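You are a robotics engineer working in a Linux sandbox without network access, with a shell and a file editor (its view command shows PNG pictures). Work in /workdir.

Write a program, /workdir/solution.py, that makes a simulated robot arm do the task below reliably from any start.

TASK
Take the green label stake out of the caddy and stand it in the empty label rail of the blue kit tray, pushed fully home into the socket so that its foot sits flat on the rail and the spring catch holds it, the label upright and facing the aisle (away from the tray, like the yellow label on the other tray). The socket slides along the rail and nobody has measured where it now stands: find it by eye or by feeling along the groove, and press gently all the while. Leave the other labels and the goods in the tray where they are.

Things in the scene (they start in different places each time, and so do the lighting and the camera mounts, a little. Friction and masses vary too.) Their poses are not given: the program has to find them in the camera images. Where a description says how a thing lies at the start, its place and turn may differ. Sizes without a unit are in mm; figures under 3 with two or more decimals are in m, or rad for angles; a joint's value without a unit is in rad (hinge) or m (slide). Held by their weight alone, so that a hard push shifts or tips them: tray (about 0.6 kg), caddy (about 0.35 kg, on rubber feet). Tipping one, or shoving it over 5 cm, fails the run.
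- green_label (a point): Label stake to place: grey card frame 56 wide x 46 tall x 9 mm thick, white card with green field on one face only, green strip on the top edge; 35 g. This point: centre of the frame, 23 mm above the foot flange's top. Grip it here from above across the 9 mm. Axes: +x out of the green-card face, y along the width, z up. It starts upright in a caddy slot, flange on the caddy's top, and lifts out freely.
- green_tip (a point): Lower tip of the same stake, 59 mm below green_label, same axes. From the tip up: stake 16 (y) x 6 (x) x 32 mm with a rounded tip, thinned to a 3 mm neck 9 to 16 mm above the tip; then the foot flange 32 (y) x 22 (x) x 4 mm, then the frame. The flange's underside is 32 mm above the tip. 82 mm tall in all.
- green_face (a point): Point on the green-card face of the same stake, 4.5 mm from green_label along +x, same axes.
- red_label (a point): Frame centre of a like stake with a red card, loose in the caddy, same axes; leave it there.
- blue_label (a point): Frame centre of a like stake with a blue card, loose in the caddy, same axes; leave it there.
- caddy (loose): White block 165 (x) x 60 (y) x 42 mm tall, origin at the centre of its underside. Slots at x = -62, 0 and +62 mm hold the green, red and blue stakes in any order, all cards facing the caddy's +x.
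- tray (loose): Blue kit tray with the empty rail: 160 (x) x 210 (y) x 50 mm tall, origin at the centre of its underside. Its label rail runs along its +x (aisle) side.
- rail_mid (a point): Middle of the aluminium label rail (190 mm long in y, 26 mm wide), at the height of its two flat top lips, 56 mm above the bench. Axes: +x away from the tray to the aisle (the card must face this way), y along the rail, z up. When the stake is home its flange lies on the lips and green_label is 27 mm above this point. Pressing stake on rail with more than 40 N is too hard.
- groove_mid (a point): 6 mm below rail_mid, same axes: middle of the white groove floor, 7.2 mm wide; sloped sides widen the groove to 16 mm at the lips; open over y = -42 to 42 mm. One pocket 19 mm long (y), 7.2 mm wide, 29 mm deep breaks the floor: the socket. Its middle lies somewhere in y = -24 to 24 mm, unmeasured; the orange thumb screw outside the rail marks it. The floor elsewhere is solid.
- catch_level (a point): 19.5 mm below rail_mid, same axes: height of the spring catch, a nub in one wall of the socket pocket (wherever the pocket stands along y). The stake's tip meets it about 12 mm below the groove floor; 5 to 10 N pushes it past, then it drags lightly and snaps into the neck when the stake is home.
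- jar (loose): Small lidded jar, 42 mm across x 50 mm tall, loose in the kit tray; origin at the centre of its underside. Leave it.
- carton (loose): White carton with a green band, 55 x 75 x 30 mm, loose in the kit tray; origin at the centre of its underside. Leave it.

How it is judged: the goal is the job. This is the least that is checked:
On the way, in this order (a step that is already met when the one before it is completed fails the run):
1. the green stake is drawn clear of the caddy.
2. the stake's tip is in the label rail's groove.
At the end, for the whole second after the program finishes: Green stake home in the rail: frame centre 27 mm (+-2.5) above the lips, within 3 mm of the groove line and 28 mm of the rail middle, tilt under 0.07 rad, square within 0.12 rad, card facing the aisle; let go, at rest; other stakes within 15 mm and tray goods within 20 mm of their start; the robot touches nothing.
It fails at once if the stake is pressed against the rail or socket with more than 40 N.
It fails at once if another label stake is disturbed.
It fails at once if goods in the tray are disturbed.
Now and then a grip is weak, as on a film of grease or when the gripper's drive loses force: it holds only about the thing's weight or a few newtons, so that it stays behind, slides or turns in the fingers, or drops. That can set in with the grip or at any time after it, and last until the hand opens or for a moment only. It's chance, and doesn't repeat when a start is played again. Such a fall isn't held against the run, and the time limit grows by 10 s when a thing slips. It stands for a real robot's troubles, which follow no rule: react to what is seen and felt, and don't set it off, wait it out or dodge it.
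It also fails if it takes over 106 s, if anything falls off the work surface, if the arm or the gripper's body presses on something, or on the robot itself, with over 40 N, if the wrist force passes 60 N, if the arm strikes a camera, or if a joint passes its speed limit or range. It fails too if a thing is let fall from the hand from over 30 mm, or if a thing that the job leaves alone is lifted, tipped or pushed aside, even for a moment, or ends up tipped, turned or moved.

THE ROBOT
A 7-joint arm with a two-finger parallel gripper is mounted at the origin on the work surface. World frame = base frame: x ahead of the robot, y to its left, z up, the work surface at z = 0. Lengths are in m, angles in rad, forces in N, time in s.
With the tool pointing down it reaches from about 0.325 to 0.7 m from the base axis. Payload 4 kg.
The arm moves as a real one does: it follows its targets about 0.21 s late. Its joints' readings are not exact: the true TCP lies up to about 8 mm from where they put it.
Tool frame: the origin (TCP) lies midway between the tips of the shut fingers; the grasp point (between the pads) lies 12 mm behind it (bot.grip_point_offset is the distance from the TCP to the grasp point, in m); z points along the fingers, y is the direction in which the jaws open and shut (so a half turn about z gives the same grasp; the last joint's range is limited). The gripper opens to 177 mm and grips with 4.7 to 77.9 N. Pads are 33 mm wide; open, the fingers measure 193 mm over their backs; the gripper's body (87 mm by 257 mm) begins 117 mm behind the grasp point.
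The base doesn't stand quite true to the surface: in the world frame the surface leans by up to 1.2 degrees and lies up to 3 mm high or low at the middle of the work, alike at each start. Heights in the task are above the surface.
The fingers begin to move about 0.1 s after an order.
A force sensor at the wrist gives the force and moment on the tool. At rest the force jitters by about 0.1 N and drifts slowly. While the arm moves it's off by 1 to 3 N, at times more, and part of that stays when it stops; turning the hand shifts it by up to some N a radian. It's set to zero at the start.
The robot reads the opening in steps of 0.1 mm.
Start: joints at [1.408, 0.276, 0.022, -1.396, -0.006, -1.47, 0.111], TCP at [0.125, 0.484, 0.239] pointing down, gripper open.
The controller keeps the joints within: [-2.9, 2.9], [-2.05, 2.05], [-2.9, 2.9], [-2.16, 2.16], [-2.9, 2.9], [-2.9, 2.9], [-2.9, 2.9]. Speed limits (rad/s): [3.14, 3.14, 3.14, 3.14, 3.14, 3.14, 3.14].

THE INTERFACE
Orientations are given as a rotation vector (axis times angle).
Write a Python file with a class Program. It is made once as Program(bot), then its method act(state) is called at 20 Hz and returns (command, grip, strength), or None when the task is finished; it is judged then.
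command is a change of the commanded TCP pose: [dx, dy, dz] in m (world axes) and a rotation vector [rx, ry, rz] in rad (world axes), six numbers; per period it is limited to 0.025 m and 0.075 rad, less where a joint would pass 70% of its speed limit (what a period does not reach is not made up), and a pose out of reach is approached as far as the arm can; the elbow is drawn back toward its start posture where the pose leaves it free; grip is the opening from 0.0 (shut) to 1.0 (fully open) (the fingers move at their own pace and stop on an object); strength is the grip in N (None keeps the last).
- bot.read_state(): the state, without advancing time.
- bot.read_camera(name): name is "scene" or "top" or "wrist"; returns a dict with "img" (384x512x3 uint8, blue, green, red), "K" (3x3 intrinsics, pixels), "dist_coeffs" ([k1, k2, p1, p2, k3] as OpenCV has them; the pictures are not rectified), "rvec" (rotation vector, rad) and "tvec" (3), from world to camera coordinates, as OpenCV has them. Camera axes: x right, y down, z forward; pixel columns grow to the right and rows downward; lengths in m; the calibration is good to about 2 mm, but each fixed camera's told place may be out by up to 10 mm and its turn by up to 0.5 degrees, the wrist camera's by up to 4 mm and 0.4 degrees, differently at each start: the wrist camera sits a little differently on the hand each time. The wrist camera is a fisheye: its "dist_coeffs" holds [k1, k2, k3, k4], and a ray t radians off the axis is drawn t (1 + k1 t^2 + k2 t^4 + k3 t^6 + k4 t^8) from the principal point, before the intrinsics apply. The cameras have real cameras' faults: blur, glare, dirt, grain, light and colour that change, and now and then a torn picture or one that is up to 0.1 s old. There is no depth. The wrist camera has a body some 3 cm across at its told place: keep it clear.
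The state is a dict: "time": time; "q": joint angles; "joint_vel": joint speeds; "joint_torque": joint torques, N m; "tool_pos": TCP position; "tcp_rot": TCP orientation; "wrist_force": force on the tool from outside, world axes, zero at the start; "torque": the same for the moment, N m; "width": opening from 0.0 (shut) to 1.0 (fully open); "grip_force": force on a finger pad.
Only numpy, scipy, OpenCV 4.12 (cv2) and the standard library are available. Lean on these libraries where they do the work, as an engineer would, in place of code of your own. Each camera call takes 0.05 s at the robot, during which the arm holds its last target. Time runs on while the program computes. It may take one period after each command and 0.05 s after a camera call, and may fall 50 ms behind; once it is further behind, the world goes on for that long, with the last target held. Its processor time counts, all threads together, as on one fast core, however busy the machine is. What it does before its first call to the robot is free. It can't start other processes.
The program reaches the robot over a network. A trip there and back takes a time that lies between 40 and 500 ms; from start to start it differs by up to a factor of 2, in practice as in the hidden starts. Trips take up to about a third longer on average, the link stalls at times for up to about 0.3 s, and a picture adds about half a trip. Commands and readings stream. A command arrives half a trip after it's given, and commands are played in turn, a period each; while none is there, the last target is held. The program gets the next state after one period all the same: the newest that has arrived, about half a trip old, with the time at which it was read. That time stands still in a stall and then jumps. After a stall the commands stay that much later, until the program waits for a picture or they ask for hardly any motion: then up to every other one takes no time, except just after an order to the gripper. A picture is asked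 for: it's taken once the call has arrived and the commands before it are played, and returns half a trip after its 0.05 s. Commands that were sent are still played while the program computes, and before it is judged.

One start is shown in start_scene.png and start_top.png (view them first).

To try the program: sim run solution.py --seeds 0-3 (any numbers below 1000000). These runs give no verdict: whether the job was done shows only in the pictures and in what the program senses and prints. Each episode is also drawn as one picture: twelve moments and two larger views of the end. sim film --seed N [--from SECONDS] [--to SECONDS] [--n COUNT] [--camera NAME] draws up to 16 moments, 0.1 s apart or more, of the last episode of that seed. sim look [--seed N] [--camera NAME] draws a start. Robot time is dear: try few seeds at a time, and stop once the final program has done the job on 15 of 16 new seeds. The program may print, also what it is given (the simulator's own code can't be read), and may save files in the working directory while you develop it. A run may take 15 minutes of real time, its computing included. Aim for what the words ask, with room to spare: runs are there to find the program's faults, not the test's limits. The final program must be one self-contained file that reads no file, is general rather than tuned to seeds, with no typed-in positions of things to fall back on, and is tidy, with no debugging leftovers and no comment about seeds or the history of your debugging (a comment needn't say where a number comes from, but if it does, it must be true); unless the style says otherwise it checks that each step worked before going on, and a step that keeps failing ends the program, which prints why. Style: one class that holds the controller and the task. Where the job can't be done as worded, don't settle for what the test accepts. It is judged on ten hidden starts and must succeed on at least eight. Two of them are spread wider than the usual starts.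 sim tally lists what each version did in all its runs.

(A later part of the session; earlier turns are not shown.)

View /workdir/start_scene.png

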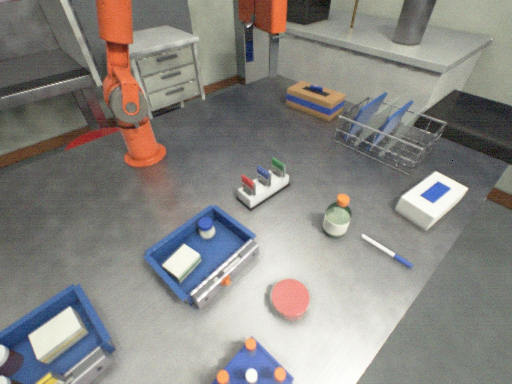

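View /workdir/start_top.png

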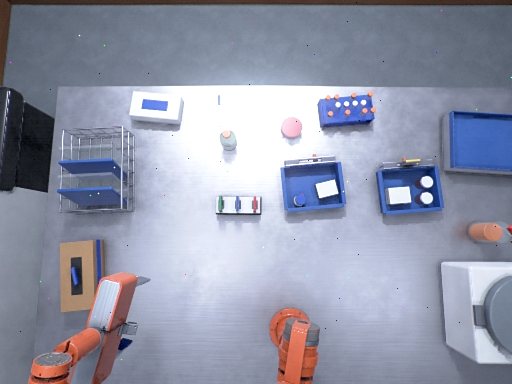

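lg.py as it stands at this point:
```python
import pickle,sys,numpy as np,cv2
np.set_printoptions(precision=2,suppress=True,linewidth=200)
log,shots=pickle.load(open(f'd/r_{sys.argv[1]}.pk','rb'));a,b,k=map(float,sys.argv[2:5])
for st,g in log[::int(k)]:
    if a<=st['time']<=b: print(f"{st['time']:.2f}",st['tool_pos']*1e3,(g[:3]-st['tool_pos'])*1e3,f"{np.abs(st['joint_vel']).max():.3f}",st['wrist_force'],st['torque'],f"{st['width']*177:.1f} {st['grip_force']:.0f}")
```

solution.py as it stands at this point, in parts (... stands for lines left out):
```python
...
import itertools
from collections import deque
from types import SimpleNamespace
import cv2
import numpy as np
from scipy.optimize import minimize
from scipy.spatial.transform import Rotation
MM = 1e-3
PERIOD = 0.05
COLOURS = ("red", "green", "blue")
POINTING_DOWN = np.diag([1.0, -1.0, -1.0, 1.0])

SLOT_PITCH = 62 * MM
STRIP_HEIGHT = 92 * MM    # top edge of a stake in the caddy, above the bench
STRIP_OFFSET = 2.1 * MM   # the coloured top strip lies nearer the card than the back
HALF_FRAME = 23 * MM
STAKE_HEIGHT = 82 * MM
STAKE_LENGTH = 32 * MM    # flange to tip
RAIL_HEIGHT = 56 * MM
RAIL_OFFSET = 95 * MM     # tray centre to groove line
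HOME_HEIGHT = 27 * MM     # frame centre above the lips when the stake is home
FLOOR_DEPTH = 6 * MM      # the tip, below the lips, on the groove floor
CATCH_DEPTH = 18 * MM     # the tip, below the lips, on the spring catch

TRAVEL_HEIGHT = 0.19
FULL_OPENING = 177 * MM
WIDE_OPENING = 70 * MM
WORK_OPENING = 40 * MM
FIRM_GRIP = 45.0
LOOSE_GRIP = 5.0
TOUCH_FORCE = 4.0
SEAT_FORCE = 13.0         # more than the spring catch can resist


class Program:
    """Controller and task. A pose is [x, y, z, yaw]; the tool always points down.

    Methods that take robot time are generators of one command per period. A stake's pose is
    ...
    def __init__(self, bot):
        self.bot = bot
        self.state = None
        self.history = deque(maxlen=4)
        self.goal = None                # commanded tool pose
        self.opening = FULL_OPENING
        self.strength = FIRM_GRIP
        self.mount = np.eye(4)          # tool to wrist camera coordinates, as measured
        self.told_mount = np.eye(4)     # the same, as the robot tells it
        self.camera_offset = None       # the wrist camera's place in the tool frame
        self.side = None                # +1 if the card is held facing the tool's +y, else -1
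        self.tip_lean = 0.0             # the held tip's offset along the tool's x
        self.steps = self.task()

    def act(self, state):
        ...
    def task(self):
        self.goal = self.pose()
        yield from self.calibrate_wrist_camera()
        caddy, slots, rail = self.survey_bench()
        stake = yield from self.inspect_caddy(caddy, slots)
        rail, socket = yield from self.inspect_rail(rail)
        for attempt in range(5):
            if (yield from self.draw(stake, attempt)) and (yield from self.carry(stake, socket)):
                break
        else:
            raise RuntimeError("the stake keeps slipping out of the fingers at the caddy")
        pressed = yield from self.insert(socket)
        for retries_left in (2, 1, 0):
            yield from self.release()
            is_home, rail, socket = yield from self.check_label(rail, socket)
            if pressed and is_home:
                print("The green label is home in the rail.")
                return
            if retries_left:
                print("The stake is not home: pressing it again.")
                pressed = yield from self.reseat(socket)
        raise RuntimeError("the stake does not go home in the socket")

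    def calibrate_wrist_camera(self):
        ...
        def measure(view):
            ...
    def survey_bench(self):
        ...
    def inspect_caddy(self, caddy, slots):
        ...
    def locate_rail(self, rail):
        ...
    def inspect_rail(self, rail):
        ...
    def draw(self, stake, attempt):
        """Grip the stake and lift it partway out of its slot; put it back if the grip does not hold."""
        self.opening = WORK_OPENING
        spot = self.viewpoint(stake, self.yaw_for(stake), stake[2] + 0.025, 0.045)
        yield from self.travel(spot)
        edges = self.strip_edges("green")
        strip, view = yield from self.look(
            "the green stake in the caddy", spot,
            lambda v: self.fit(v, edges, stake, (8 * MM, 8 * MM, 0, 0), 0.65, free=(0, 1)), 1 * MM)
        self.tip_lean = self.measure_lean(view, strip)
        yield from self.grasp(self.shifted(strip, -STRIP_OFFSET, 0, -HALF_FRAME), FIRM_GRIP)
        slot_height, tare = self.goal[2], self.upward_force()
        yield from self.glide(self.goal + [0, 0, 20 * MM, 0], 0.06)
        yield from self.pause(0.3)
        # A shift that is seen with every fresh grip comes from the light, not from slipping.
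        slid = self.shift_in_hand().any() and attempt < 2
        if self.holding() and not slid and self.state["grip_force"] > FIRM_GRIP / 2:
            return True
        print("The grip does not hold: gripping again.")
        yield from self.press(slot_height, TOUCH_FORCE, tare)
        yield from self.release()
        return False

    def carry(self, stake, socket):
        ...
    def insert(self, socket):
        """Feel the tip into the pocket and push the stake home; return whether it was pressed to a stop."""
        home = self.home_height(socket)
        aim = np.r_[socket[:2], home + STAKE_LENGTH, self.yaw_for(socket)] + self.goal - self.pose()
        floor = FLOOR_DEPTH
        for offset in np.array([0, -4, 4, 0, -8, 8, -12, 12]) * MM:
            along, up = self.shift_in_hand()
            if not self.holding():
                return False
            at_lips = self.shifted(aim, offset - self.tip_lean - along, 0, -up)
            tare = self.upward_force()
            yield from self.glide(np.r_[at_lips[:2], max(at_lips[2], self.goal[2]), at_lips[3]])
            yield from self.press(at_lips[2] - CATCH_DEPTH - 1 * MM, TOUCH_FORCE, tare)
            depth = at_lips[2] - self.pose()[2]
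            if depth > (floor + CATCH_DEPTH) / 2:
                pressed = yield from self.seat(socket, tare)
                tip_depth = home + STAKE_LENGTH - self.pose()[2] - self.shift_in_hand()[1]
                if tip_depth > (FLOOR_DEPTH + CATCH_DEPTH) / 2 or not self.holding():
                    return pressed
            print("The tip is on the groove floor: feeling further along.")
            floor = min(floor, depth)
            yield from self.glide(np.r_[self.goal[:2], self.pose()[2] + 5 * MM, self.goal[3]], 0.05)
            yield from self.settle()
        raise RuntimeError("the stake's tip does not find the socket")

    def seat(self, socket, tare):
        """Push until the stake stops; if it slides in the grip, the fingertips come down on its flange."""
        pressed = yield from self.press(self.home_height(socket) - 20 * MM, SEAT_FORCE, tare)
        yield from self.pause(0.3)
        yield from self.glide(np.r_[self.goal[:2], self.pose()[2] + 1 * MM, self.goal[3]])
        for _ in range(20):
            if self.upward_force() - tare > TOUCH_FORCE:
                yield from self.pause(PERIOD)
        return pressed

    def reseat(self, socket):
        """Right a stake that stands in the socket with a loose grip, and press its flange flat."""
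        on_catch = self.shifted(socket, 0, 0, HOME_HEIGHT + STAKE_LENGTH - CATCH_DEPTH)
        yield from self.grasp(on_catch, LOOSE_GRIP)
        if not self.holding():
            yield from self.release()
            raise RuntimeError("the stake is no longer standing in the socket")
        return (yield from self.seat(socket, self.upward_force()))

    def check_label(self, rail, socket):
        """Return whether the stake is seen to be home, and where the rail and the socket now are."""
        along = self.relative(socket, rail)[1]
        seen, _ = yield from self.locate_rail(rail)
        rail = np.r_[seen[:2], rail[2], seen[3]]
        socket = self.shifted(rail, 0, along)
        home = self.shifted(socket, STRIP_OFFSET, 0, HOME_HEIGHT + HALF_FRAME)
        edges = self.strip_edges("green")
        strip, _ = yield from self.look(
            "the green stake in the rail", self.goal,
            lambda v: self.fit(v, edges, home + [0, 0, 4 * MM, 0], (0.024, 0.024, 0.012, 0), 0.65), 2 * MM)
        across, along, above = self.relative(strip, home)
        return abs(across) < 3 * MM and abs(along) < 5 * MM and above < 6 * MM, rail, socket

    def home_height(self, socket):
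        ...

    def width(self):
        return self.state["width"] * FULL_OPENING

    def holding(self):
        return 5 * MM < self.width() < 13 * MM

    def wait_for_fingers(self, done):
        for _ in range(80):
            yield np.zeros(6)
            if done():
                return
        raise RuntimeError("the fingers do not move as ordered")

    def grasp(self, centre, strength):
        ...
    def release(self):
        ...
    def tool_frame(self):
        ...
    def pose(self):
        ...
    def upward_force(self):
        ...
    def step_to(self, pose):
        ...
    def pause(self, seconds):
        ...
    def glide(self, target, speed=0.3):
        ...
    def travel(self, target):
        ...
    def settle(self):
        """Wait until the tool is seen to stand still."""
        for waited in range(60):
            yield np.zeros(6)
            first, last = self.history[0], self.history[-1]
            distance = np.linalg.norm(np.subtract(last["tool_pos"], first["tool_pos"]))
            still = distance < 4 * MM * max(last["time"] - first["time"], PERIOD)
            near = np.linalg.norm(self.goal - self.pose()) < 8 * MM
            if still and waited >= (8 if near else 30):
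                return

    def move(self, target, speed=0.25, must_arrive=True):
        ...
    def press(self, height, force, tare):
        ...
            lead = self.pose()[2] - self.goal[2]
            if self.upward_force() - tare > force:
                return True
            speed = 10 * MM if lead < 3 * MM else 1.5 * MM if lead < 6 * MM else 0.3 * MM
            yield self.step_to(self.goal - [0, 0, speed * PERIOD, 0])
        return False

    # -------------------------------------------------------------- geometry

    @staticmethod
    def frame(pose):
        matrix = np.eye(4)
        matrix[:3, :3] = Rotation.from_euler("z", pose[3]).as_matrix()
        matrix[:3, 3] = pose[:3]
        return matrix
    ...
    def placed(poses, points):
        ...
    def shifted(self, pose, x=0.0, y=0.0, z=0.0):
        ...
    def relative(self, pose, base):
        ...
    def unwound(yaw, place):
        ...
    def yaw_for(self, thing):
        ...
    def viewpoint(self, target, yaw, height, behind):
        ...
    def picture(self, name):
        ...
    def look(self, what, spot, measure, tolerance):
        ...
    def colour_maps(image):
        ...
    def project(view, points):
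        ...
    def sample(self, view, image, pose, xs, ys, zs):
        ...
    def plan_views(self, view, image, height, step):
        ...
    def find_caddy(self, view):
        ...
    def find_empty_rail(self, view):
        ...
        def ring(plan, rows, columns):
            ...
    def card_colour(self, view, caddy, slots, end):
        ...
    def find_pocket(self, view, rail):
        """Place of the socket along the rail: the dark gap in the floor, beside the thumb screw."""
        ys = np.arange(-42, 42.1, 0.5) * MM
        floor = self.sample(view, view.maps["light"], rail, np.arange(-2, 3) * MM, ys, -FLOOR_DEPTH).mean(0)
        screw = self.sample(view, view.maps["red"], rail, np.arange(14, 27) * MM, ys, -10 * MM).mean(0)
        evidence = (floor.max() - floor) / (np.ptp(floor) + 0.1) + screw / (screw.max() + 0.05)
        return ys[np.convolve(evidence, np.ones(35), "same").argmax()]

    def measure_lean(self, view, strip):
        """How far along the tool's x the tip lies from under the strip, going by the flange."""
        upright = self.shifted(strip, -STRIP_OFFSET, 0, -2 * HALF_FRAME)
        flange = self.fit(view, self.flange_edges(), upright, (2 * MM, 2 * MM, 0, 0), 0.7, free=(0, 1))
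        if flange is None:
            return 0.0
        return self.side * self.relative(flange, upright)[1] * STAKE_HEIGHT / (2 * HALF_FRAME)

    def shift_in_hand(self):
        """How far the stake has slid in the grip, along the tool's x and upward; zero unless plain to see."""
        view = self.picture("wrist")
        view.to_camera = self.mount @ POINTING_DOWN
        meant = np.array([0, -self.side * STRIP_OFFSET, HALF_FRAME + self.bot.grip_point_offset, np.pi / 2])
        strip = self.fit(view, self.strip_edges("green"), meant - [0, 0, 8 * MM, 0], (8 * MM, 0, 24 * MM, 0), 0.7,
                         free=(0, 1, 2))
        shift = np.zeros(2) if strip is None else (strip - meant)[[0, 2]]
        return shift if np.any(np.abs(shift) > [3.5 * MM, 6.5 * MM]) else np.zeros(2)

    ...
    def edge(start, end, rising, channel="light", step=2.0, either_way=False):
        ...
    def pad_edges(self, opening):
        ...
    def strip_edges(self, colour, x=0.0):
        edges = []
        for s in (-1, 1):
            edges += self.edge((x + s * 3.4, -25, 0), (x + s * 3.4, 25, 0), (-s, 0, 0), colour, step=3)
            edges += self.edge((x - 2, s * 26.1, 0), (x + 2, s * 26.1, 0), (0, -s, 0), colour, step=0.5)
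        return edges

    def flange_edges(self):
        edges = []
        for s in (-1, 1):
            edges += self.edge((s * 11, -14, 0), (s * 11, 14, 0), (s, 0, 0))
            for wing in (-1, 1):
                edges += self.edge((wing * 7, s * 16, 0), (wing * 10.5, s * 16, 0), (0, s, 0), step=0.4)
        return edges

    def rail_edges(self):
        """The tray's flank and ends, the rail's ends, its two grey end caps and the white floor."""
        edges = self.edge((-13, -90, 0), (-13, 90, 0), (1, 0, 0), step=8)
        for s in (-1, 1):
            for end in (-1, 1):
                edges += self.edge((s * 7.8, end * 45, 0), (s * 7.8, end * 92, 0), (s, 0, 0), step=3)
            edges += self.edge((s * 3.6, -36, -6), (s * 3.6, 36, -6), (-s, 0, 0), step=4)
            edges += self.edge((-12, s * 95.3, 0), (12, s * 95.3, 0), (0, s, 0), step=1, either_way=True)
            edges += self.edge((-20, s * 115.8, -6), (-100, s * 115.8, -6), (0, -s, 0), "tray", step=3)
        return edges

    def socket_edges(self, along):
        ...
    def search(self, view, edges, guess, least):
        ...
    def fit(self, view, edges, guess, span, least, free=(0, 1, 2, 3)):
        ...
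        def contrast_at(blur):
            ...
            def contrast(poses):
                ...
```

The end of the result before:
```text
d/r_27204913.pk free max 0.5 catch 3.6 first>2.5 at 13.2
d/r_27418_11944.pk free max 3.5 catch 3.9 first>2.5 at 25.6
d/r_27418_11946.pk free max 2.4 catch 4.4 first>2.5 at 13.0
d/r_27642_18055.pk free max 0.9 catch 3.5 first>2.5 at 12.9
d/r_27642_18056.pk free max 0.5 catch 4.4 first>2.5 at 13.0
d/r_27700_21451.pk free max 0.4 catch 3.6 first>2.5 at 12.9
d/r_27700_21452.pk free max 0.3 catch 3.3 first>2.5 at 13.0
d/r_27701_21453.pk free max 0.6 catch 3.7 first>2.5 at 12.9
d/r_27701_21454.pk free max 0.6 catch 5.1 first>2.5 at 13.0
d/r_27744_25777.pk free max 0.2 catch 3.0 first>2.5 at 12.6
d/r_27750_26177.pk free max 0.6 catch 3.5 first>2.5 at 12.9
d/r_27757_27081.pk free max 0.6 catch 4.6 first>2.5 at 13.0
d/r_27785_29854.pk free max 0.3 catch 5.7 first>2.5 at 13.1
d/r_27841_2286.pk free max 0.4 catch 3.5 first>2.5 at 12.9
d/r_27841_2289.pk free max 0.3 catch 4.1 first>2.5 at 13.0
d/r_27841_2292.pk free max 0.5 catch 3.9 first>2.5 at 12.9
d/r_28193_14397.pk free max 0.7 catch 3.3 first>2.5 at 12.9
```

```bash
cd /workdir; python3 - <<'E'
s=open('solution.py').read()
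def between(a,b,new):
    global s
    i=s.index(a);j=s.index(b,i);s=s[:i]+new+s[j:]
def rep(a,b):
    global s
    assert s.count(a)==1,a
    s=s.replace(a,b)
rep('STAKE_HEIGHT = 82 * MM\n','')
rep('TOUCH_FORCE = 4.0\n','TOUCH_FORCE = 2.2         # less than the spring catch resists\n')
rep('TRAVEL_HEIGHT = 0.19\n','TIP_LEAD = 1.0 * MM       # a held stake leans a little: its tip lies this far along the tool\'s x\nTRAVEL_HEIGHT = 0.19\n')
rep("        self.tip_lean = 0.0             # the held tip's offset along the tool's x\n","")
rep("        self.tip_lean = self.measure_lean(view, strip)\n","")
rep("strip, view = yield from self.look(\n            \"the green stake in the caddy\"","strip, _ = yield from self.look(\n            \"the green stake in the caddy\"")
between('    def measure_lean','    def shift_in_hand','')
between('    def flange_edges','    def rail_edges','')
between('        floor = FLOOR_DEPTH\n','    def seat','''        for offset in np.array([0, 3.5, -3.5, 7, -7, 10.5, -10.5]) * MM:
            along, up = self.shift_in_hand()
            if not self.holding():
                return False
            at_lips = self.shifted(aim, offset - TIP_LEAD - along, 0, -up)
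            tare = self.upward_force()
            yield from self.glide(np.r_[at_lips[:2], self.goal[2:]])
            yield from self.press(at_lips[2] - CATCH_DEPTH - 4 * MM, TOUCH_FORCE, tare)
            first_touch = self.pose()[2]
            pressed = yield from self.seat(socket, tare)
            # The catch gives way after the first touch; the groove floor does not.
            gave_way = first_touch - self.pose()[2] > 9 * MM and self.firm()
            tip_depth = home + STAKE_LENGTH - self.pose()[2] - self.shift_in_hand()[1]
            if gave_way or tip_depth > (FLOOR_DEPTH + CATCH_DEPTH) / 2 or not self.holding():
                return pressed
            print("The tip is on the groove floor: feeling further along.")
            yield from self.move(self.goal + [0, 0, 4 * MM, 0], 0.05)
        raise RuntimeError("the stake's tip does not find the socket")

''')
rep('if self.holding() and not slid and self.state["grip_force"] > FIRM_GRIP / 2:','if self.firm() and not slid:')
rep('''    def wait_for_fingers''','''    def firm(self):
        return self.holding() and self.state["grip_force"] > FIRM_GRIP / 2

    def wait_for_fingers''')
open('solution.py','w').write(s)
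d=open('/workdir/dev.py').read()
def mk(n,*reps):
    open(f'/workdir/dev{n}.py','w').write(d.replace('#PATCH','\n'.join(f'assert {a!r} in SRC\nSRC=SRC.replace({a!r},{b!r})' for a,b in reps)))
mk('D',('offset - TIP_LEAD','offset + 0.0055 - TIP_LEAD'))
mk('E',('        pressed = yield from self.insert(socket)\n','        self.opening=0.06\n        yield from self.pause(1.0)\n        yield from self.move(self.goal+[0,0,.025,0])\n        self.opening=0\n        yield from self.pause(1.2)\n        pressed = yield from self.insert(socket)\n'))
E
sim run devC.py --seeds 15| grep -v drawn; sim run devD.py --seeds 19| grep -v drawn; sim run devE.py --seeds 20-21
```

```text
seed 15: ran (47.7 s, 2.32 s of it while the program computed)
  peaks (forces smoothed over 0.04 s; joint_speed as a share of its limit): {'wrist_N': 15.6, 'joint_speed': 0.55}
  printed:
    1.4 the finger pads [ 1.6 -3.4 -1.7  6.2] 2
    7.4 the stakes in the caddy [ 437.9  146.7   88.3 1206. ] 2
    10.8 the stakes in the caddy [ 439.3  147.3   92.8 1210.4] 2
    15.6 the label rail [ 631.8 -133.1   51.6 6016.8] 2
    18.2 the socket [ 633.2 -129.4   51.6 6016.8] 2
    23.6 the green stake in the caddy [ 438.8  147.    88.3 4347.6] 2
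    28.3 hand [0. 0.] [-0.2 -2.   1.1] 45
    34.9 hand [0. 0.] None 45
    35.6 press True 2.2 32.2 45
    39.0 press True 13.0 49.1 45
    41.0 hand [0. 0.] None 45
    42.3 rel [0.3 3.9 0. ]
    44.9 the label rail [ 631.6 -133.1   52.4 6015.6] 2
    46.2 the green stake in the rail [ 634.2 -130.8   96.8 6027.4] 2
    46.2 rel [-0.1 -1.1 -4.8]
    The green label is home in the rail.
    LOG 28517_19929
1 run
seed 19: ran (47.03 s, 1.57 s of it while the program computed)
  peaks (forces smoothed over 0.04 s; joint_speed as a share of its limit): {'wrist_N': 13.83, 'joint_speed': 0.41}
  printed:
    1.8 the finger pads [ 0.4 -1.6  0.8  8.3] 2
    7.9 the stakes in the caddy [ 524.9  255.6   91.6 1759.4] 2
    11.5 the stakes in the caddy [ 526.2  255.8   96.  1761.7] 2
    16.1 the label rail [ 662.6  -95.    52.  6021.4] 2
    19.1 the socket [ 660.4 -104.7   52.  6021.4] 2
    24.9 the green stake in the caddy [ 525.5  255.2   91.6 4901. ] 2
    29.9 hand [0. 0.] [-1.2 -2.  -2.2] 45
    35.0 hand [0. 0.] [-1.1 -2.  -1.9] 45
    39.0 press True 2.2 18.0 45
    40.1 press True 13.0 46.7 45
    42.2 hand [0. 0.] [-1.1 -2.1 -1.9] 45
    The tip is on the groove floor: feeling further along.
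    Giving up: the arm does not reach [ 0.7 -0.1  0.1].
    LOG 28575_21343
1 run
seed 20: ran (62.63 s, 2.77 s of it while the program computed)
  peaks (forces smoothed over 0.04 s; joint_speed as a share of its limit): {'wrist_N': 16.04, 'joint_speed': 0.4}
  printed:
    1.3 the finger pads [ 1.   0.4 -0.9 -1.4] 2
    6.2 the stakes in the caddy [ 469.2  254.3   90.1 2055.6] 2
    9.4 the stakes in the caddy [ 470.7  256.1   93.9 2058.4] 2
    14.0 the label rail [ 578.4 -186.9   50.7    8.9] 2
    16.5 the socket [ 578.9 -191.    50.7    8.9] 2
    22.1 the green stake in the caddy [ 470.   255.5   90.1 5197.1] 2
    26.5 hand [0. 0.] [-0.6 -2.  -0.9] 45
    35.2 hand [0. 0.] None 0
    36.5 rel [ 0.5 -4.1  0. ]
    39.2 the label rail [ 578.7 -186.9   50.6   13.8] 2
    40.4 the green stake in the rail [ 562.4 -191.7  115.5   10.4] 2
    40.4 rel [-18.4  -0.5  14.8]
    The stake is not home: pressing it again.
    54.6 press True 13.0 9.2 6
    57.4 rel [-0.  -4.1  0. ]
    60.0 the label rail [ 578.1 -186.7   50.5   11. ] 2
    61.1 the green stake in the rail [ 580.5 -192.   100.7    0.9] 2
    61.1 rel [ 0.2 -1.2  0.1]
    The green label is home in the rail.
    LOG 28623_22957
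seed 21: ran (59.8 s, 2.79 s of it while the program computed)
  peaks (forces smoothed over 0.04 s; joint_speed as a share of its limit): {'wrist_N': 15.22, 'joint_speed': 0.51}
  printed:
    1.2 the finger pads [ 2.6  1.1 -0.8  7.6] 2
    6.4 the stakes in the caddy [ 408.6  207.2   89.4 1023.6] 2
    10.2 the stakes in the caddy [ 408.8  207.1   92.9 1028.4] 2
    15.2 the label rail [ 645.4 -176.5   52.3 6043.7] 2
    17.6 the socket [ 647.  -170.2   52.3 6043.7] 2
    23.5 the green stake in the caddy [ 441.   261.1   89.4 4165.2] 2
    28.0 hand [0. 0.] [-0.7 -1.5  0.2] 45
    37.0 hand [0. 0.] None 0
    38.3 rel [0.1 6.5 0. ]
    41.1 the label rail [ 645.9 -176.4   52.3 6041.7] 2
    42.3 the green stake in the rail [ 630.8 -167.1  111.7 6047.7] 2
    42.3 rel [-18.9  -1.1   9.4]
    The stake is not home: pressing it again.
    51.7 press True 13.0 8.6 7
    54.5 rel [0.  6.5 0. ]
    57.1 the label rail [ 645.8 -176.4   51.8 6042.8] 2
    58.3 the green stake in the rail [ 648.3 -171.2  102.6 6048.9] 2
    58.3 rel [-1.  -0.9  0.3]
    The green label is home in the rail.
    LOG 28623_22958
seed 20 drawn, picture: /workdir/pics/film_43_20.png
seed 21 drawn, picture: /workdir/pics/film_43_21.png
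2 run
```

```bash
cd /workdir; python3 lg.py 28575_21343 38.5 47 4; python3 -c "
import pickle,numpy as np
from scipy.spatial.transform import Rotation as R
log,sh=pickle.load(open('d/r_28575_21343.pk','rb'))
for s,g in log[::4]:
    if s['time']>38: T=R.from_rotvec(s['tcp_rot']).as_matrix();print(round(s['time'],2),T[:2,2].round(4),round(np.arctan2(T[1,0],T[0,0])-g[3],4))
"
```

View /workdir/pics/film_43_20.png

```text
38.61 [ 661.42 -100.3    96.26] [-0.57  1.06 -3.4 ] 0.012 [ 0.1   0.23 -0.15] [0.01 0.02 0.  ] 8.9 45
38.81 [ 661.41 -100.3    95.31] [-0.56  1.06 -3.17] 0.013 [-0.32  0.4  -0.33] [ 0.02  0.02 -0.01] 8.9 45
39.01 [ 661.42 -100.33   94.89] [-0.57  1.09 -3.47] 0.006 [-0.5   0.36  2.57] [0.1  0.06 0.  ] 8.9 45
39.21 [ 661.39 -100.35   94.64] [-0.54  1.1  -3.53] 0.005 [-0.44  0.57  6.13] [ 0.21  0.05 -0.  ] 8.9 45
39.41 [ 661.39 -100.37   94.48] [-0.54  1.13 -3.67] 0.006 [-0.68  0.72  8.96] [0.3  0.11 0.  ] 8.9 45
39.61 [ 661.45 -100.38   94.37] [-0.6   1.14 -3.86] 0.003 [-1.02  0.78 10.78] [0.36 0.26 0.01] 8.9 45
39.81 [ 661.52 -100.4    94.3 ] [-0.67  1.16 -4.08] 0.004 [-1.11  1.09 11.73] [0.39 0.3  0.01] 8.9 45
40.01 [ 661.66 -100.42   94.22] [-0.8   1.18 -4.3 ] 0.003 [-1.11  1.01 12.26] [0.4  0.3  0.01] 8.9 45
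40.21 [ 661.83 -100.5    94.11] [-0.98  1.26 -4.2 ] 0.004 [-0.95  0.94 12.65] [0.4  0.26 0.01] 8.9 45
40.41 [ 662.06 -100.55   94.01] [-1.2   1.31 -1.54] 0.005 [-0.69  1.2  13.14] [0.39 0.22 0.01] 8.9 45
40.60 [ 662.26 -100.6    93.91] [-1.41  1.36  1.13] 0.003 [-0.64  0.92 13.43] [0.39 0.16 0.01] 8.9 45
40.81 [ 662.34 -100.62   93.88] [-1.49  1.38  1.15] 0.002 [-0.72  0.89 13.6 ] [0.38 0.14 0.02] 8.9 45
41.01 [ 662.27 -100.61   93.89] [-1.42  1.37  1.15] 0.010 [-0.02  0.85 13.74] [0.39 0.   0.01] 8.9 45
41.21 [ 661.37 -100.39   94.37] [-0.51  1.15  0.67] 0.003 [-0.15  1.57  9.68] [ 0.47 -0.    0.  ] 8.9 45
41.41 [ 661.37 -100.38   94.44] [-0.51  1.14  0.59] 0.001 [-0.01  1.11  8.87] [0.34 0.   0.  ] 8.9 45
42.27 [ 661.37 -100.33   94.48] [-0.51  1.09  3.51] 0.002 [-0.04  0.96  8.23] [ 0.25  0.01 -0.  ] 8.9 45
42.48 [ 661.36 -100.33   94.48] [-0.51  1.09  4.55] 0.002 [0.03 1.01 8.27] [0.25 0.   0.  ] 8.9 45
42.67 [ 661.37 -100.33   94.49] [-0.52  1.09  4.54] 0.002 [-0.01  1.02  8.2 ] [0.25 0.   0.  ] 8.9 45
42.88 [ 661.35 -100.3    94.8 ] [ 0.03 -0.01 -0.15] 0.021 [0.58 0.31 2.23] [ 0.06 -0.2  -0.01] 8.9 45
43.08 [ 660.21 -100.28   96.02] [ 1.09  0.13 -0.69] 0.023 [ 0.3   0.35 -0.4 ] [0.01 0.01 0.01] 8.9 45
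43.27 [ 660.75 -100.39   97.06] [0.11 1.15 1.97] 0.008 [-0.11  0.38 -0.61] [ 0.02  0.01 -0.01] 8.9 45
43.48 [ 660.96 -100.43   97.48] [-0.11  1.19  1.55] 0.005 [ 0.08  0.44 -0.65] [ 0.03  0.01 -0.  ] 8.9 45
43.67 [ 660.96 -100.32   98.76] [-0.11  1.08  0.27] 0.027 [-0.38  0.38 -0.89] [0.03 0.02 0.  ] 8.9 45
43.88 [ 660.85 -100.5   102.69] [ 0.    1.26 -3.65] 0.016 [-0.15  0.44 -0.33] [ 0.02  0.01 -0.  ] 8.9 45
44.08 [660.8  -99.71 103.45] [ 0.05  0.47 -4.41] 0.005 [-0.19  0.16 -0.55] [0.03 0.01 0.  ] 8.9 45
44.27 [660.84 -99.35 103.53] [ 0.   -0.03 -0.01] 0.001 [-0.1   0.44 -0.51] [ 0.02  0.01 -0.  ] 8.9 45
44.48 [660.88 -99.23 103.58] [-0.04 -0.11 -1.22] 0.001 [-0.11  0.17 -0.52] [ 0.03  0.01 -0.  ] 8.9 45
44.67 [660.9  -99.2  103.59] [-0.04 -0.04 -4.56] 0.001 [-0.18  0.06 -0.45] [ 0.02  0.01 -0.  ] 8.9 45
44.88 [660.9  -99.1  103.58] [-0.05 -0.14 -4.55] 0.002 [ 0.06  0.05 -0.44] [0.02 0.02 0.  ] 8.9 45
45.08 [661.03 -98.86 103.66] [0. 0. 0.] 0.019 [-0.35 -0.08 -0.4 ] [ 0.02  0.04 -0.  ] 8.9 45
45.27 [662.1  -98.28 101.99] [-1.06 -0.59  1.67] 0.023 [ 0.27  0.62 -0.4 ] [ 0.02  0.02 -0.  ] 8.9 45
38.01 [0.0001 0.0001] 0.0005
38.21 [0.0001 0.    ] 0.0005
38.41 [0.     0.0001] 0.0005
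38.61 [0.0001 0.    ] 0.0005
38.81 [0.0001 0.0001] 0.0005
39.01 [ 0.0003 -0.0001] 0.0005
39.21 [ 0.0004 -0.0002] 0.0005
39.41 [ 0.0007 -0.0005] 0.0006
39.61 [ 0.0011 -0.0006] 0.0006
39.81 [ 0.0014 -0.0007] 0.0006
40.01 [ 0.0018 -0.0008] 0.0006
40.21 [ 0.0024 -0.0009] 0.0006
40.41 [ 0.003 -0.001] 0.0006
40.6 [ 0.0036 -0.0011] 0.0006
40.81 [ 0.0038 -0.0012] 0.0006
41.01 [ 0.0036 -0.0012] 0.0006
41.21 [ 0.0008 -0.0005] 0.0004
41.41 [ 0.0007 -0.0004] 0.0006
42.27 [ 0.0006 -0.0006] 0.0009
42.48 [ 0.0006 -0.0006] 0.0009
42.67 [ 0.0007 -0.0006] 0.0009
42.88 [ 0.0001 -0.0003] -0.0001
43.08 [-0.0037  0.0001] -0.0001
43.27 [-0.0029  0.0001] 0.0003
43.48 [-0.0026  0.    ] 0.0004
43.67 [-0.002   0.0003] 0.0003
43.88 [-0.0004 -0.0002] -0.0007
44.08 [-0.0004  0.0003] -0.0005
44.27 [-0.0004  0.0004] -0.0
44.48 [-0.0004  0.0004] 0.0
44.67 [-0.0003  0.0005] -0.0001
44.88 [-0.0004  0.0005] 0.0
45.08 [-0.      0.0004] -0.0
45.27 [0.0035 0.0008] 0.0007
```

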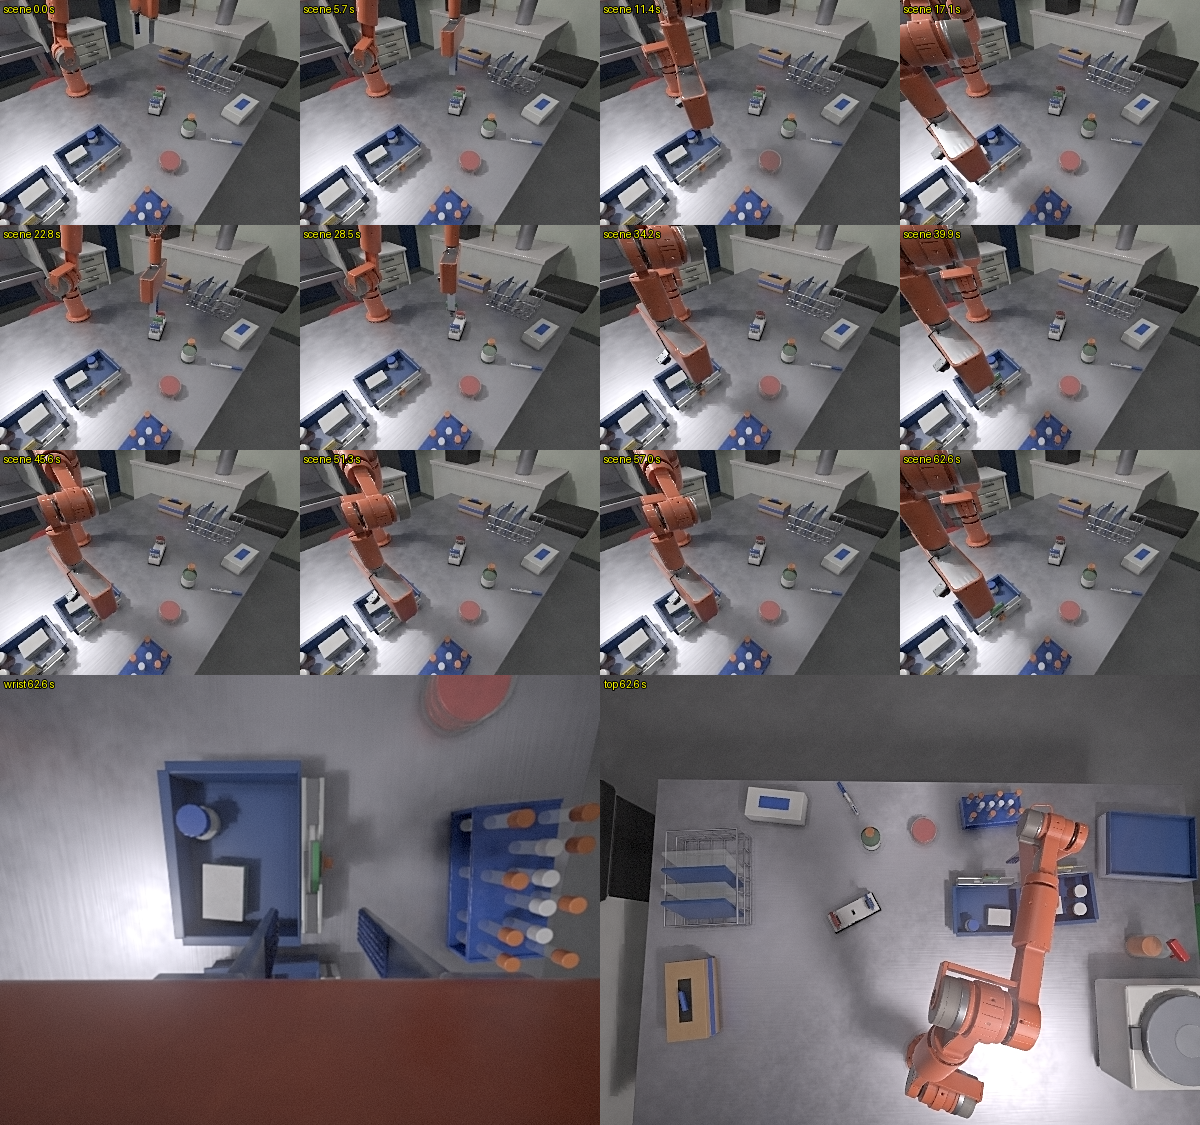

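```bash
cd /workdir; python3 - <<'E'
s=open('solution.py').read()
def between(a,b,new):
    global s
    i=s.index(a);j=s.index(b,i);s=s[:i]+new+s[j:]
def rep(a,b):
    global s
    assert s.count(a)==1,a
    s=s.replace(a,b)
rep('''self.pose()) < 8 * MM
            if still and waited >= (8 if near else 30):''','''self.pose()) < 3 * MM
            if still and waited >= (8 if near else 30):''')
rep('"""Wait until the tool is seen to stand still."""','"""Wait until the tool stands still at its goal, or elsewhere for longer than the link can lag."""')
between('''        yield from self.glide(np.r_[self.goal[:2], self.pose()[2] + 1 * MM''','    def reseat','''        yield from self.ease_off(tare)
        return pressed

''')
rep('''    # -------------------------------------------------------------- geometry
''','''    def ease_off(self, tare):
        """Take the load off after pressing, without lifting."""
        height = self.pose()[2]
        yield from self.glide(np.r_[self.goal[:2], height + 0.5 * MM, self.goal[3]])
        while self.upward_force() - tare > TOUCH_FORCE and self.goal[2] < height + 3.5 * MM:
            yield self.step_to(self.goal + [0, 0, 1.5 * MM * PERIOD, 0])
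        yield from self.glide(np.r_[self.goal[:2], height + 0.5 * MM, self.goal[3]])

    # -------------------------------------------------------------- geometry
''')
rep("yield from self.move(self.goal + [0, 0, 4 * MM, 0], 0.05)","yield from self.glide(self.goal + [0, 0, 5 * MM, 0], 0.05)\n            yield from self.settle()")
open('solution.py','w').write(s)
E
sim run devD.py --seeds 19 > o.txt; grep -v drawn o.txt; python3 lg.py $(grep LOG o.txt | awk '{print $2}') 38 70 5 | cut -c1-100
```

```text
seed 19: ran (74.62 s, 2.24 s of it while the program computed)
  peaks (forces smoothed over 0.04 s; joint_speed as a share of its limit): {'wrist_N': 15.78, 'joint_speed': 0.41}
  printed:
    1.8 the finger pads [ 0.4 -1.6  0.8  8.3] 2
    8.0 the stakes in the caddy [ 524.9  255.5   91.5 1758.6] 2
    11.6 the stakes in the caddy [ 526.2  255.8   96.  1762.5] 2
    16.4 the label rail [ 662.7  -94.6   52.7 6022.6] 2
    19.4 the socket [ 660.4 -104.5   52.7 6022.6] 2
    25.3 the green stake in the caddy [ 525.4  255.2   91.5 4900.1] 2
    30.1 hand [0. 0.] [-1.1 -2.  -2. ] 45
    35.3 hand [0. 0.] [-0.9 -2.  -1.6] 45
    39.5 press True 2.2 17.2 45
    41.6 press True 13.0 42.5 45
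    44.9 hand [0. 0.] [-3.1 -2.2 -0.2] 45
    The tip is on the groove floor: feeling further along.
    46.8 hand [0. 0.] [-3.1 -2.2 -0.2] 45
    48.8 press True 2.2 14.0 45
    50.1 press True 13.0 42.9 45
    53.4 hand [0. 0.] [-3.1 -2.2 -0.3] 45
    The tip is on the groove floor: feeling further along.
    55.3 hand [0. 0.] [-3.1 -2.2 -0.2] 45
    57.6 press True 2.2 13.4 45
    63.7 press True 13.0 17.4 45
    67.0 hand [0. 0.] [-2.6 -2.   2.2] 45
    68.4 rel [  0.4 -10.2   0. ]
    71.5 the label rail [ 662.8  -93.1   53.4 6030.7] 2
    73.0 the green stake in the rail [ 662.2 -104.1  101.8 6021.4] 2
    73.0 rel [ 0.1 -0.6 -0.8]
    The green label is home in the rail.
    LOG 28866_27059
1 run
38.11 [ 661.4  -100.19  100.67] [-0.56  1.06 -3.41] 0.009 [ 0.06  0.34 -0.42] [0.02 0.01 0.  ] 8.9 4
38.36 [ 661.41 -100.18   99.45] [-0.56  1.05 -3.41] 0.012 [ 0.11  0.64 -0.59] [ 0.02  0.01 -0.  ] 8.
38.61 [ 661.4  -100.19   98.21] [-0.55  1.06 -3.4 ] 0.011 [ 0.12  0.23 -0.16] [ 0.01  0.02 -0.  ] 8.
38.86 [ 661.41 -100.19   97.16] [-0.56  1.06 -3.14] 0.011 [-0.34  0.15 -0.55] [ 0.02  0.01 -0.01] 8.
39.11 [ 661.41 -100.18   95.95] [-0.56  1.05 -3.16] 0.011 [-0.16  0.05 -0.48] [ 0.02  0.02 -0.  ] 8.
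39.36 [ 661.42 -100.19   94.98] [-0.57  1.06 -3.42] 0.006 [-0.21  0.14  0.94] [0.07 0.06 0.  ] 8.9 4
39.61 [ 661.58 -100.34   94.39] [-0.73  1.21 -3.21] 0.039 [ 0.09 -0.12  1.9 ] [0.01 0.03 0.01] 8.9 1
39.86 [ 661.41 -100.21   91.97] [-0.56  1.08 -3.28] 0.008 [0.22 0.43 0.12] [ 0.   -0.01  0.  ] 9.0 2
40.10 [ 661.38 -100.17   91.6 ] [-0.53  1.04 -3.29] 0.004 [0.19 0.04 0.3 ] [ 0.01 -0.01  0.01] 8.9 4
40.36 [ 661.39 -100.21   91.29] [-0.54  1.08 -3.35] 0.008 [-0.07  0.44  5.39] [0.16 0.06 0.  ] 8.9 4
40.60 [ 661.36 -100.22   91.04] [-0.51  1.1  -3.48] 0.004 [-0.22  0.8   8.76] [0.27 0.1  0.01] 8.9 4
40.85 [ 661.39 -100.24   90.98] [-0.54  1.11 -3.79] 0.002 [-0.67  0.89  9.98] [0.32 0.21 0.01] 8.9 4
41.11 [ 661.43 -100.26   90.92] [-0.58  1.13 -4.11] 0.002 [-0.74  1.   10.95] [0.35 0.28 0.01] 8.9 4
41.36 [ 661.59 -100.28   90.81] [-0.74  1.16 -4.37] 0.004 [-0.92  1.2  11.89] [0.38 0.29 0.01] 8.9 4
41.61 [ 661.83 -100.36   90.67] [-0.98  1.23 -4.53] 0.005 [-0.8   1.28 13.02] [0.38 0.26 0.01] 8.9 4
41.86 [ 662.02 -100.41   90.59] [-1.17  1.29 -4.45] 0.004 [-0.76  1.17 13.1 ] [0.37 0.21 0.  ] 8.9 4
42.11 [ 662.39 -100.49   90.42] [-1.54  1.36  0.72] 0.004 [-0.66  1.41 13.62] [0.36 0.12 0.01] 8.9 4
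42.36 [ 662.52 -100.55   90.36] [-1.67  1.42  1.15] 0.001 [-0.49  1.42 13.66] [0.35 0.11 0.01] 8.9 4
42.61 [ 662.22 -100.49   90.46] [-1.37  1.36  1.43] 0.036 [ 0.06  1.68 13.82] [ 0.45 -0.    0.01] 8.
42.86 [ 661.35 -100.26   90.95] [-0.5   1.13  1.32] 0.002 [-0.19  1.43 10.33] [ 0.41 -0.   -0.  ] 8.
43.11 [ 661.35 -100.26   91.02] [-0.5   1.14  1.62] 0.002 [0.01 1.62 9.14] [0.42 0.   0.01] 8.9 45
43.35 [ 661.35 -100.25   91.07] [-0.5   1.12  1.94] 0.001 [-0.23  1.35  8.14] [ 0.34 -0.   -0.  ] 8.
43.61 [ 661.36 -100.25   91.13] [-0.51  1.12  2.26] 0.003 [-0.11  1.3   7.23] [ 0.33  0.   -0.  ] 8.
43.86 [ 661.35 -100.23   91.17] [-0.5   1.1   2.59] 0.001 [0.02 1.03 6.19] [0.25 0.   0.01] 8.9 45
44.11 [ 661.34 -100.23   91.26] [-0.49  1.1   2.03] 0.002 [0.05 0.97 4.89] [ 0.23 -0.09 -0.01] 8.9 4
45.02 [ 662.33 -100.23   92.29] [-1.48  1.1   2.99] 0.007 [-0.05  0.11 -0.01] [ 0.01  0.02 -0.  ] 8.
45.27 [661.9  -99.95  91.63] [-1.05  0.82  4.43] 0.003 [0.19 0.24 0.17] [-0.   -0.02  0.  ] 8.9 45
45.52 [661.87 -99.94  91.57] [-1.03  0.81  4.5 ] 0.001 [0.24 0.16 0.86] [-0.01 -0.06  0.  ] 8.9 45
45.77 [ 659.96 -100.     92.88] [0.89 0.87 3.18] 0.025 [ 0.23  0.06 -0.39] [0.02 0.02 0.01] 8.9 45
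46.02 [ 660.99 -100.17   95.43] [-0.14  1.04  0.63] 0.006 [-0.03  0.15 -0.59] [0.02 0.01 0.01] 8.9 4
46.93 [ 661.35 -100.24   96.25] [ 0.4   4.5  -0.18] 0.001 [ 0.19  0.49 -0.72] [ 0.02  0.02 -0.  ] 8.
47.18 [ 661.4  -100.07   96.24] [ 0.36  4.33 -2.67] 0.005 [ 0.05  0.38 -0.7 ] [0.03 0.01 0.  ] 8.9 4
47.43 [661.6  -99.85  96.33] [ 0.15  4.1  -3.56] 0.027 [-0.2   0.12 -0.85] [ 0.    0.01 -0.  ] 8.9 4
47.68 [662.04 -97.74  96.54] [-0.29  1.99 -4.15] 0.009 [-0.12  0.28 -0.51] [0.02 0.01 0.  ] 8.9 45
47.93 [663.76 -96.83  96.35] [-2.01  1.09 -4.34] 0.015 [-0.02  0.2   0.18] [0.02 0.01 0.01] 8.9 45
48.18 [663.   -96.44  94.61] [-1.25  0.69 -3.4 ] 0.010 [-0.17 -0.42 -0.32] [0.02 0.02 0.  ] 8.9 45
48.43 [662.54 -96.29  92.82] [-0.79  0.54 -3.25] 0.005 [ 0.14  0.2  -0.74] [ 0.02  0.01 -0.  ] 8.9 4
48.67 [662.47 -96.22  92.09] [-0.71  0.47 -3.32] 0.006 [ 0.03  0.19 -0.46] [ 0.02  0.01 -0.  ] 8.9 4
48.93 [662.48 -96.23  91.53] [-0.72  0.49 -3.14] 0.005 [-0.02  1.14  3.86] [0.29 0.05 0.  ] 8.9 45
49.18 [662.46 -96.26  91.35] [-0.71  0.51 -3.33] 0.002 [0.03 1.6  8.11] [0.47 0.04 0.  ] 8.9 45
49.43 [662.5  -96.27  91.27] [-0.75  0.52 -3.63] 0.002 [-0.41  1.91 10.06] [0.54 0.19 0.01] 8.9 45
49.68 [662.56 -96.29  91.22] [-0.8   0.55 -3.96] 0.002 [-0.71  1.87 11.07] [0.58 0.25 0.01] 8.9 45
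49.93 [662.69 -96.33  91.13] [-0.94  0.58 -4.24] 0.003 [-0.59  1.8  11.82] [0.59 0.26 0.02] 8.9 45
50.18 [662.89 -96.38  91.03] [-1.14  0.63 -4.36] 0.004 [-0.48  1.82 12.54] [0.59 0.23 0.01] 8.9 45
50.43 [663.11 -96.42  90.93] [-1.36  0.68 -3.52] 0.005 [-0.51  1.59 13.06] [0.58 0.19 0.02] 8.9 45
50.68 [663.34 -96.49  90.82] [-1.59  0.74  0.75] 0.003 [-0.38  1.69 13.11] [0.56 0.13 0.01] 8.9 45
50.93 [663.4  -96.51  90.8 ] [-1.65  0.77  1.15] 0.001 [-0.41  1.72 13.21] [0.56 0.13 0.01] 8.9 45
51.18 [662.59 -96.35  91.1 ] [-0.84  0.61  1.23] 0.047 [ 0.29  2.67 13.09] [0.9  0.04 0.01] 8.9 45
51.43 [662.44 -96.44  91.3 ] [-0.69  0.69  1.4 ] 0.002 [0.02 2.01 9.21] [ 0.68 -0.    0.  ] 8.9 45
51.68 [662.45 -96.44  91.35] [-0.7   0.69  1.73] 0.002 [0.02 1.77 8.02] [0.55 0.   0.01] 8.9 45
51.93 [662.46 -96.44  91.39] [-0.7   0.69  2.06] 0.001 [0.11 2.03 6.73] [ 0.55 -0.    0.01] 8.9 45
52.18 [662.45 -96.44  91.44] [-0.7   0.69  2.39] 0.002 [-0.06  1.88  5.7 ] [ 0.54 -0.04  0.01] 8.9 4
52.43 [662.41 -96.49  91.48] [-0.66  0.74  2.72] 0.003 [0.53 1.52 4.29] [ 0.38 -0.15 -0.  ] 8.9 45
52.68 [661.18 -96.66  91.8 ] [ 0.58  0.91 -0.37] 0.013 [ 0.26  0.34 -0.53] [0.02 0.01 0.  ] 8.9 45
53.60 [662.8  -97.01  92.2 ] [-1.05  1.27  4.23] 0.010 [ 0.18  0.05 -0.42] [0.02 0.02 0.  ] 8.9 45
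53.85 [662.48 -96.96  91.77] [-0.72  1.22  4.66] 0.002 [ 0.23 -0.1  -0.19] [0.02 0.   0.01] 8.9 45
54.10 [661.14 -96.9   91.79] [0.61 1.15 4.63] 0.055 [ 0.09 -0.01 -0.6 ] [0.03 0.04 0.  ] 8.9 45
54.35 [661.76 -96.86  95.23] [-0.    1.12  1.2 ] 0.012 [ 0.38  0.18 -0.62] [ 0.03  0.01 -0.  ] 8.9 4
54.60 [662.15 -96.86  96.29] [-0.68  0.06  0.13] 0.003 [ 0.42  0.53 -0.89] [ 0.02  0.01 -0.  ] 8.9 4
55.52 [662.31 -96.86  96.61] [-2.37 -5.65 -1.18] 0.000 [ 0.62  0.37 -0.73] [0.02 0.01 0.01] 8.9 45
55.77 [662.3  -96.74  96.59] [-2.36 -5.77 -3.23] 0.002 [ 0.37  0.22 -0.83] [0.02 0.01 0.01] 8.9 45
56.02 [ 661.79 -101.19   97.37] [-1.84 -1.32 -4.4 ] 0.028 [-0.38 -0.09 -0.41] [ 0.    0.02 -0.  ] 8.
56.27 [ 661.31 -102.55   95.8 ] [-1.37  0.04 -3.2 ] 0.025 [ 0.29  0.   -0.69] [0.02 0.01 0.  ] 8.9 4
56.52 [ 660.9  -103.07   94.58] [-0.96  0.56 -3.2 ] 0.008 [-0.19  0.66 -0.56] [ 0.02  0.01 -0.  ] 8.
56.77 [ 660.78 -103.4    94.17] [-0.84  0.9  -3.17] 0.003 [ 0.15  0.28 -0.61] [0.02 0.02 0.  ] 8.9 4
57.02 [ 660.81 -103.56   93.55] [-0.87  1.05 -3.35] 0.008 [ 0.32  0.2  -0.35] [ 0.02  0.02 -0.  ] 8.
57.27 [ 660.63 -103.57   92.09] [-0.68  1.06 -3.11] 0.006 [ 0.14 -0.09 -0.32] [0.02 0.02 0.  ] 8.9 4
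57.52 [ 660.61 -103.62   91.24] [-0.67  1.11 -3.49] 0.005 [-0.24  0.42  1.  ] [0.08 0.06 0.  ] 8.9 4
57.76 [ 660.59 -103.67   90.76] [-0.65  1.16 -3.38] 0.006 [-0.31  0.74  4.36] [ 0.2   0.05 -0.  ] 8.
58.02 [ 659.68 -104.32   88.27] [ 0.27  1.81 -2.12] 0.021 [-0.15  0.07 -1.03] [-0.11  0.05  0.  ] 8.
58.27 [ 660.31 -104.62   87.44] [-0.37  2.11 -3.36] 0.002 [-0.09 -0.29 -0.37] [-0.15  0.06  0.  ] 8.
58.52 [ 660.35 -104.62   87.21] [-0.41  2.11 -3.51] 0.009 [-0.07 -0.49 -0.16] [-0.17  0.07  0.  ] 8.
58.77 [ 660.33 -104.59   85.41] [-0.39  2.08 -3.36] 0.019 [ 0.13 -0.71 -0.41] [-0.19  0.07  0.01] 8.
59.02 [ 660.34 -104.58   84.22] [-0.39  2.07 -3.39] 0.005 [-0.04 -0.7  -0.01] [-0.18  0.08  0.  ] 8.
59.27 [ 660.23 -104.11   83.49] [-0.29  1.6  -3.46] 0.009 [-0.22 -0.45  0.13] [-0.27  0.08 -0.  ] 8.
59.52 [ 659.86 -103.7    81.8 ] [ 0.08  1.19 -3.43] 0.013 [-0.21 -0.7  -0.21] [-0.28  0.07 -0.  ] 8.
59.77 [ 659.99 -103.52   80.89] [-0.05  1.01 -3.32] 0.012 [-0.49 -0.46  0.09] [-0.26  0.11  0.  ] 8.
60.02 [ 660.39 -103.47   79.62] [-0.44  0.96 -3.27] 0.016 [-0.19 -0.08 -0.33] [-0.17  0.07 -0.  ] 8.
60.27 [ 661.03 -103.61   78.55] [-1.09  1.1  -3.43] 0.005 [-0.19 -0.51  1.22] [-0.24  0.04  0.01] 8.
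60.52 [ 661.04 -103.63   78.04] [-1.09  1.12 -3.28] 0.012 [-0.11 -0.21  3.29] [-0.15  0.03  0.01] 8.
60.77 [ 661.08 -103.59   76.22] [-1.14  1.08 -3.12] 0.015 [ 0.07 -0.58  2.74] [-0.2   0.02  0.02] 8.
61.02 [ 661.06 -103.57   75.16] [-1.11  1.06 -3.28] 0.004 [ 0.61 -0.59  1.83] [-0.27 -0.17  0.02] 8.
61.27 [ 661.02 -103.57   74.16] [-1.08  1.06 -3.08] 0.012 [ 1.6  -0.63  1.18] [-0.24 -0.44  0.02] 8.
61.52 [ 660.67 -103.38   72.58] [-0.73  0.87 -3.16] 0.007 [ 1.33 -0.4   1.46] [-0.21 -0.43  0.01] 8.
61.77 [ 660.61 -103.33   71.74] [-0.67  0.82 -3.11] 0.007 [ 1.02 -0.26  1.46] [-0.19 -0.45  0.  ] 8.
62.02 [ 660.59 -103.3    70.46] [-0.64  0.79 -3.48] 0.012 [ 1.53 -0.22  1.2 ] [-0.18 -0.46  0.01] 8.
62.27 [ 660.15 -103.06   68.78] [-0.2   0.55 -3.45] 0.008 [ 1.18 -0.48 -0.46] [-0.17 -0.34  0.01] 8.
62.52 [ 659.85 -102.78   67.6 ] [ 0.09  0.27 -3.49] 0.008 [ 0.31 -0.38 -1.56] [-0.12 -0.08  0.01] 8.
62.77 [ 659.78 -102.73   66.75] [ 0.17  0.22 -3.45] 0.012 [-0.38 -0.09 -0.46] [-0.11  0.07  0.01] 8.
63.02 [ 659.86 -102.72   65.93] [ 0.09  0.21 -3.43] 0.016 [-1.37  0.04  4.01] [-0.09  0.36 -0.01] 8.
63.27 [ 660.17 -102.77   65.71] [-0.22  0.26 -3.59] 0.010 [-2.3   0.46  7.4 ] [-0.1   0.62  0.  ] 8.
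63.51 [ 660.36 -102.82   65.59] [-0.41  0.31 -3.84] 0.004 [-2.91  0.46 11.06] [-0.08  0.87  0.02] 8.
63.77 [ 660.44 -102.83   65.53] [-0.49  0.32 -4.  ] 0.002 [-3.17  0.5  12.8 ] [-0.07  1.01  0.02] 8.
64.02 [ 660.49 -102.84   65.47] [-0.55  0.33 -2.79] 0.003 [-3.44  0.53 13.87] [-0.04  1.09  0.01] 8.
64.27 [ 660.55 -102.86   65.44] [-0.61  0.35  0.76] 0.001 [-3.58  0.82 14.95] [0.03 1.18 0.02] 8.9 4
64.52 [ 660.57 -102.85   65.44] [-0.62  0.34  1.13] 0.001 [-3.69  0.81 15.36] [0.06 1.21 0.02] 8.9 4
64.77 [ 660.37 -102.81   65.5 ] [-0.43  0.31  1.44] 0.011 [-1.7  0.6 12.7] [0.03 0.62 0.  ] 8.9 45
65.02 [ 660.09 -102.75   65.65] [-0.14  0.24  1.68] 0.003 [-0.78  0.93  9.28] [ 0.07  0.32 -0.  ] 8.
65.27 [ 659.94 -102.74   65.73] [0.01 0.23 1.97] 0.002 [-0.71  0.97  8.28] [ 0.12  0.25 -0.  ] 8.9 4
65.52 [ 659.81 -102.7    65.79] [0.13 0.19 2.28] 0.002 [-0.56  1.26  7.49] [0.16 0.19 0.  ] 8.9 45
65.77 [ 659.75 -102.69   65.84] [0.2  0.18 2.6 ] 0.001 [-0.21  1.29  6.38] [0.17 0.1  0.  ] 8.9 45
66.02 [ 659.72 -102.69   65.87] [0.22 0.18 2.95] 0.002 [0.17 1.11 5.19] [0.15 0.   0.01] 8.9 45
66.27 [ 659.73 -102.82   65.97] [0.21 0.31 0.  ] 0.007 [0.29 0.73 1.95] [0.14 0.01 0.01] 8.9 45
67.18 [ 660.91 -103.6    66.6 ] [-0.97  1.09 -0.63] 0.009 [-0.91  0.08 -0.54] [0.08 0.24 0.01] 8.9 4
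67.43 [ 660.86 -103.56   66.14] [-0.92  1.05 -0.17] 0.003 [-0.27  0.   -0.48] [0.04 0.07 0.01] 8.9 4
67.68 [ 661.34 -103.57   66.01] [-1.39  1.06  2.88] 0.007 [ 0.31  0.22 -0.16] [0.02 0.02 0.  ] 36.1 
67.93 [ 661.5  -103.58   66.19] [-1.55  1.07 26.79] 0.001 [-0.09  0.07 -0.19] [0.01 0.02 0.  ] 39.9 
68.18 [ 661.49 -103.56   66.27] [-1.55  1.05 53.46] 0.005 [ 0.05  0.02 -0.39] [0.02 0.02 0.01] 40.0 
68.43 [ 659.7  -103.35   76.64] [-0.81 -3.36 51.83] 0.193 [ 0.55 -0.2  -0.69] [0.02 0.02 0.  ] 40.0 
68.68 [ 660.97 -102.95  103.67] [ -9.01 -31.24  41.14] 0.244 [-0.5   0.36 -0.4 ] [0.02 0.01 0.  ] 40
68.93 [ 660.72 -103.64  122.68] [-10.95 -39.28  27.32] 0.100 [ 0.76  0.16 -0.23] [0.04 0.   0.01] 43
69.18 [ 656.72 -118.48  134.58] [ -6.95 -24.45  15.42] 0.154 [-0.21  1.    0.16] [ 0.04  0.01 -0.  ]
69.43 [ 651.07 -142.48  147.58] [-1.3  -0.44  2.42] 0.094 [-0.24 -0.   -0.  ] [-0.    0.01 -0.  ] 70
69.68 [ 650.44 -143.43  149.82] [-0.67  0.51  0.18] 0.022 [ 0.29 -0.02 -0.35] [0.01 0.01 0.  ] 70.0
```

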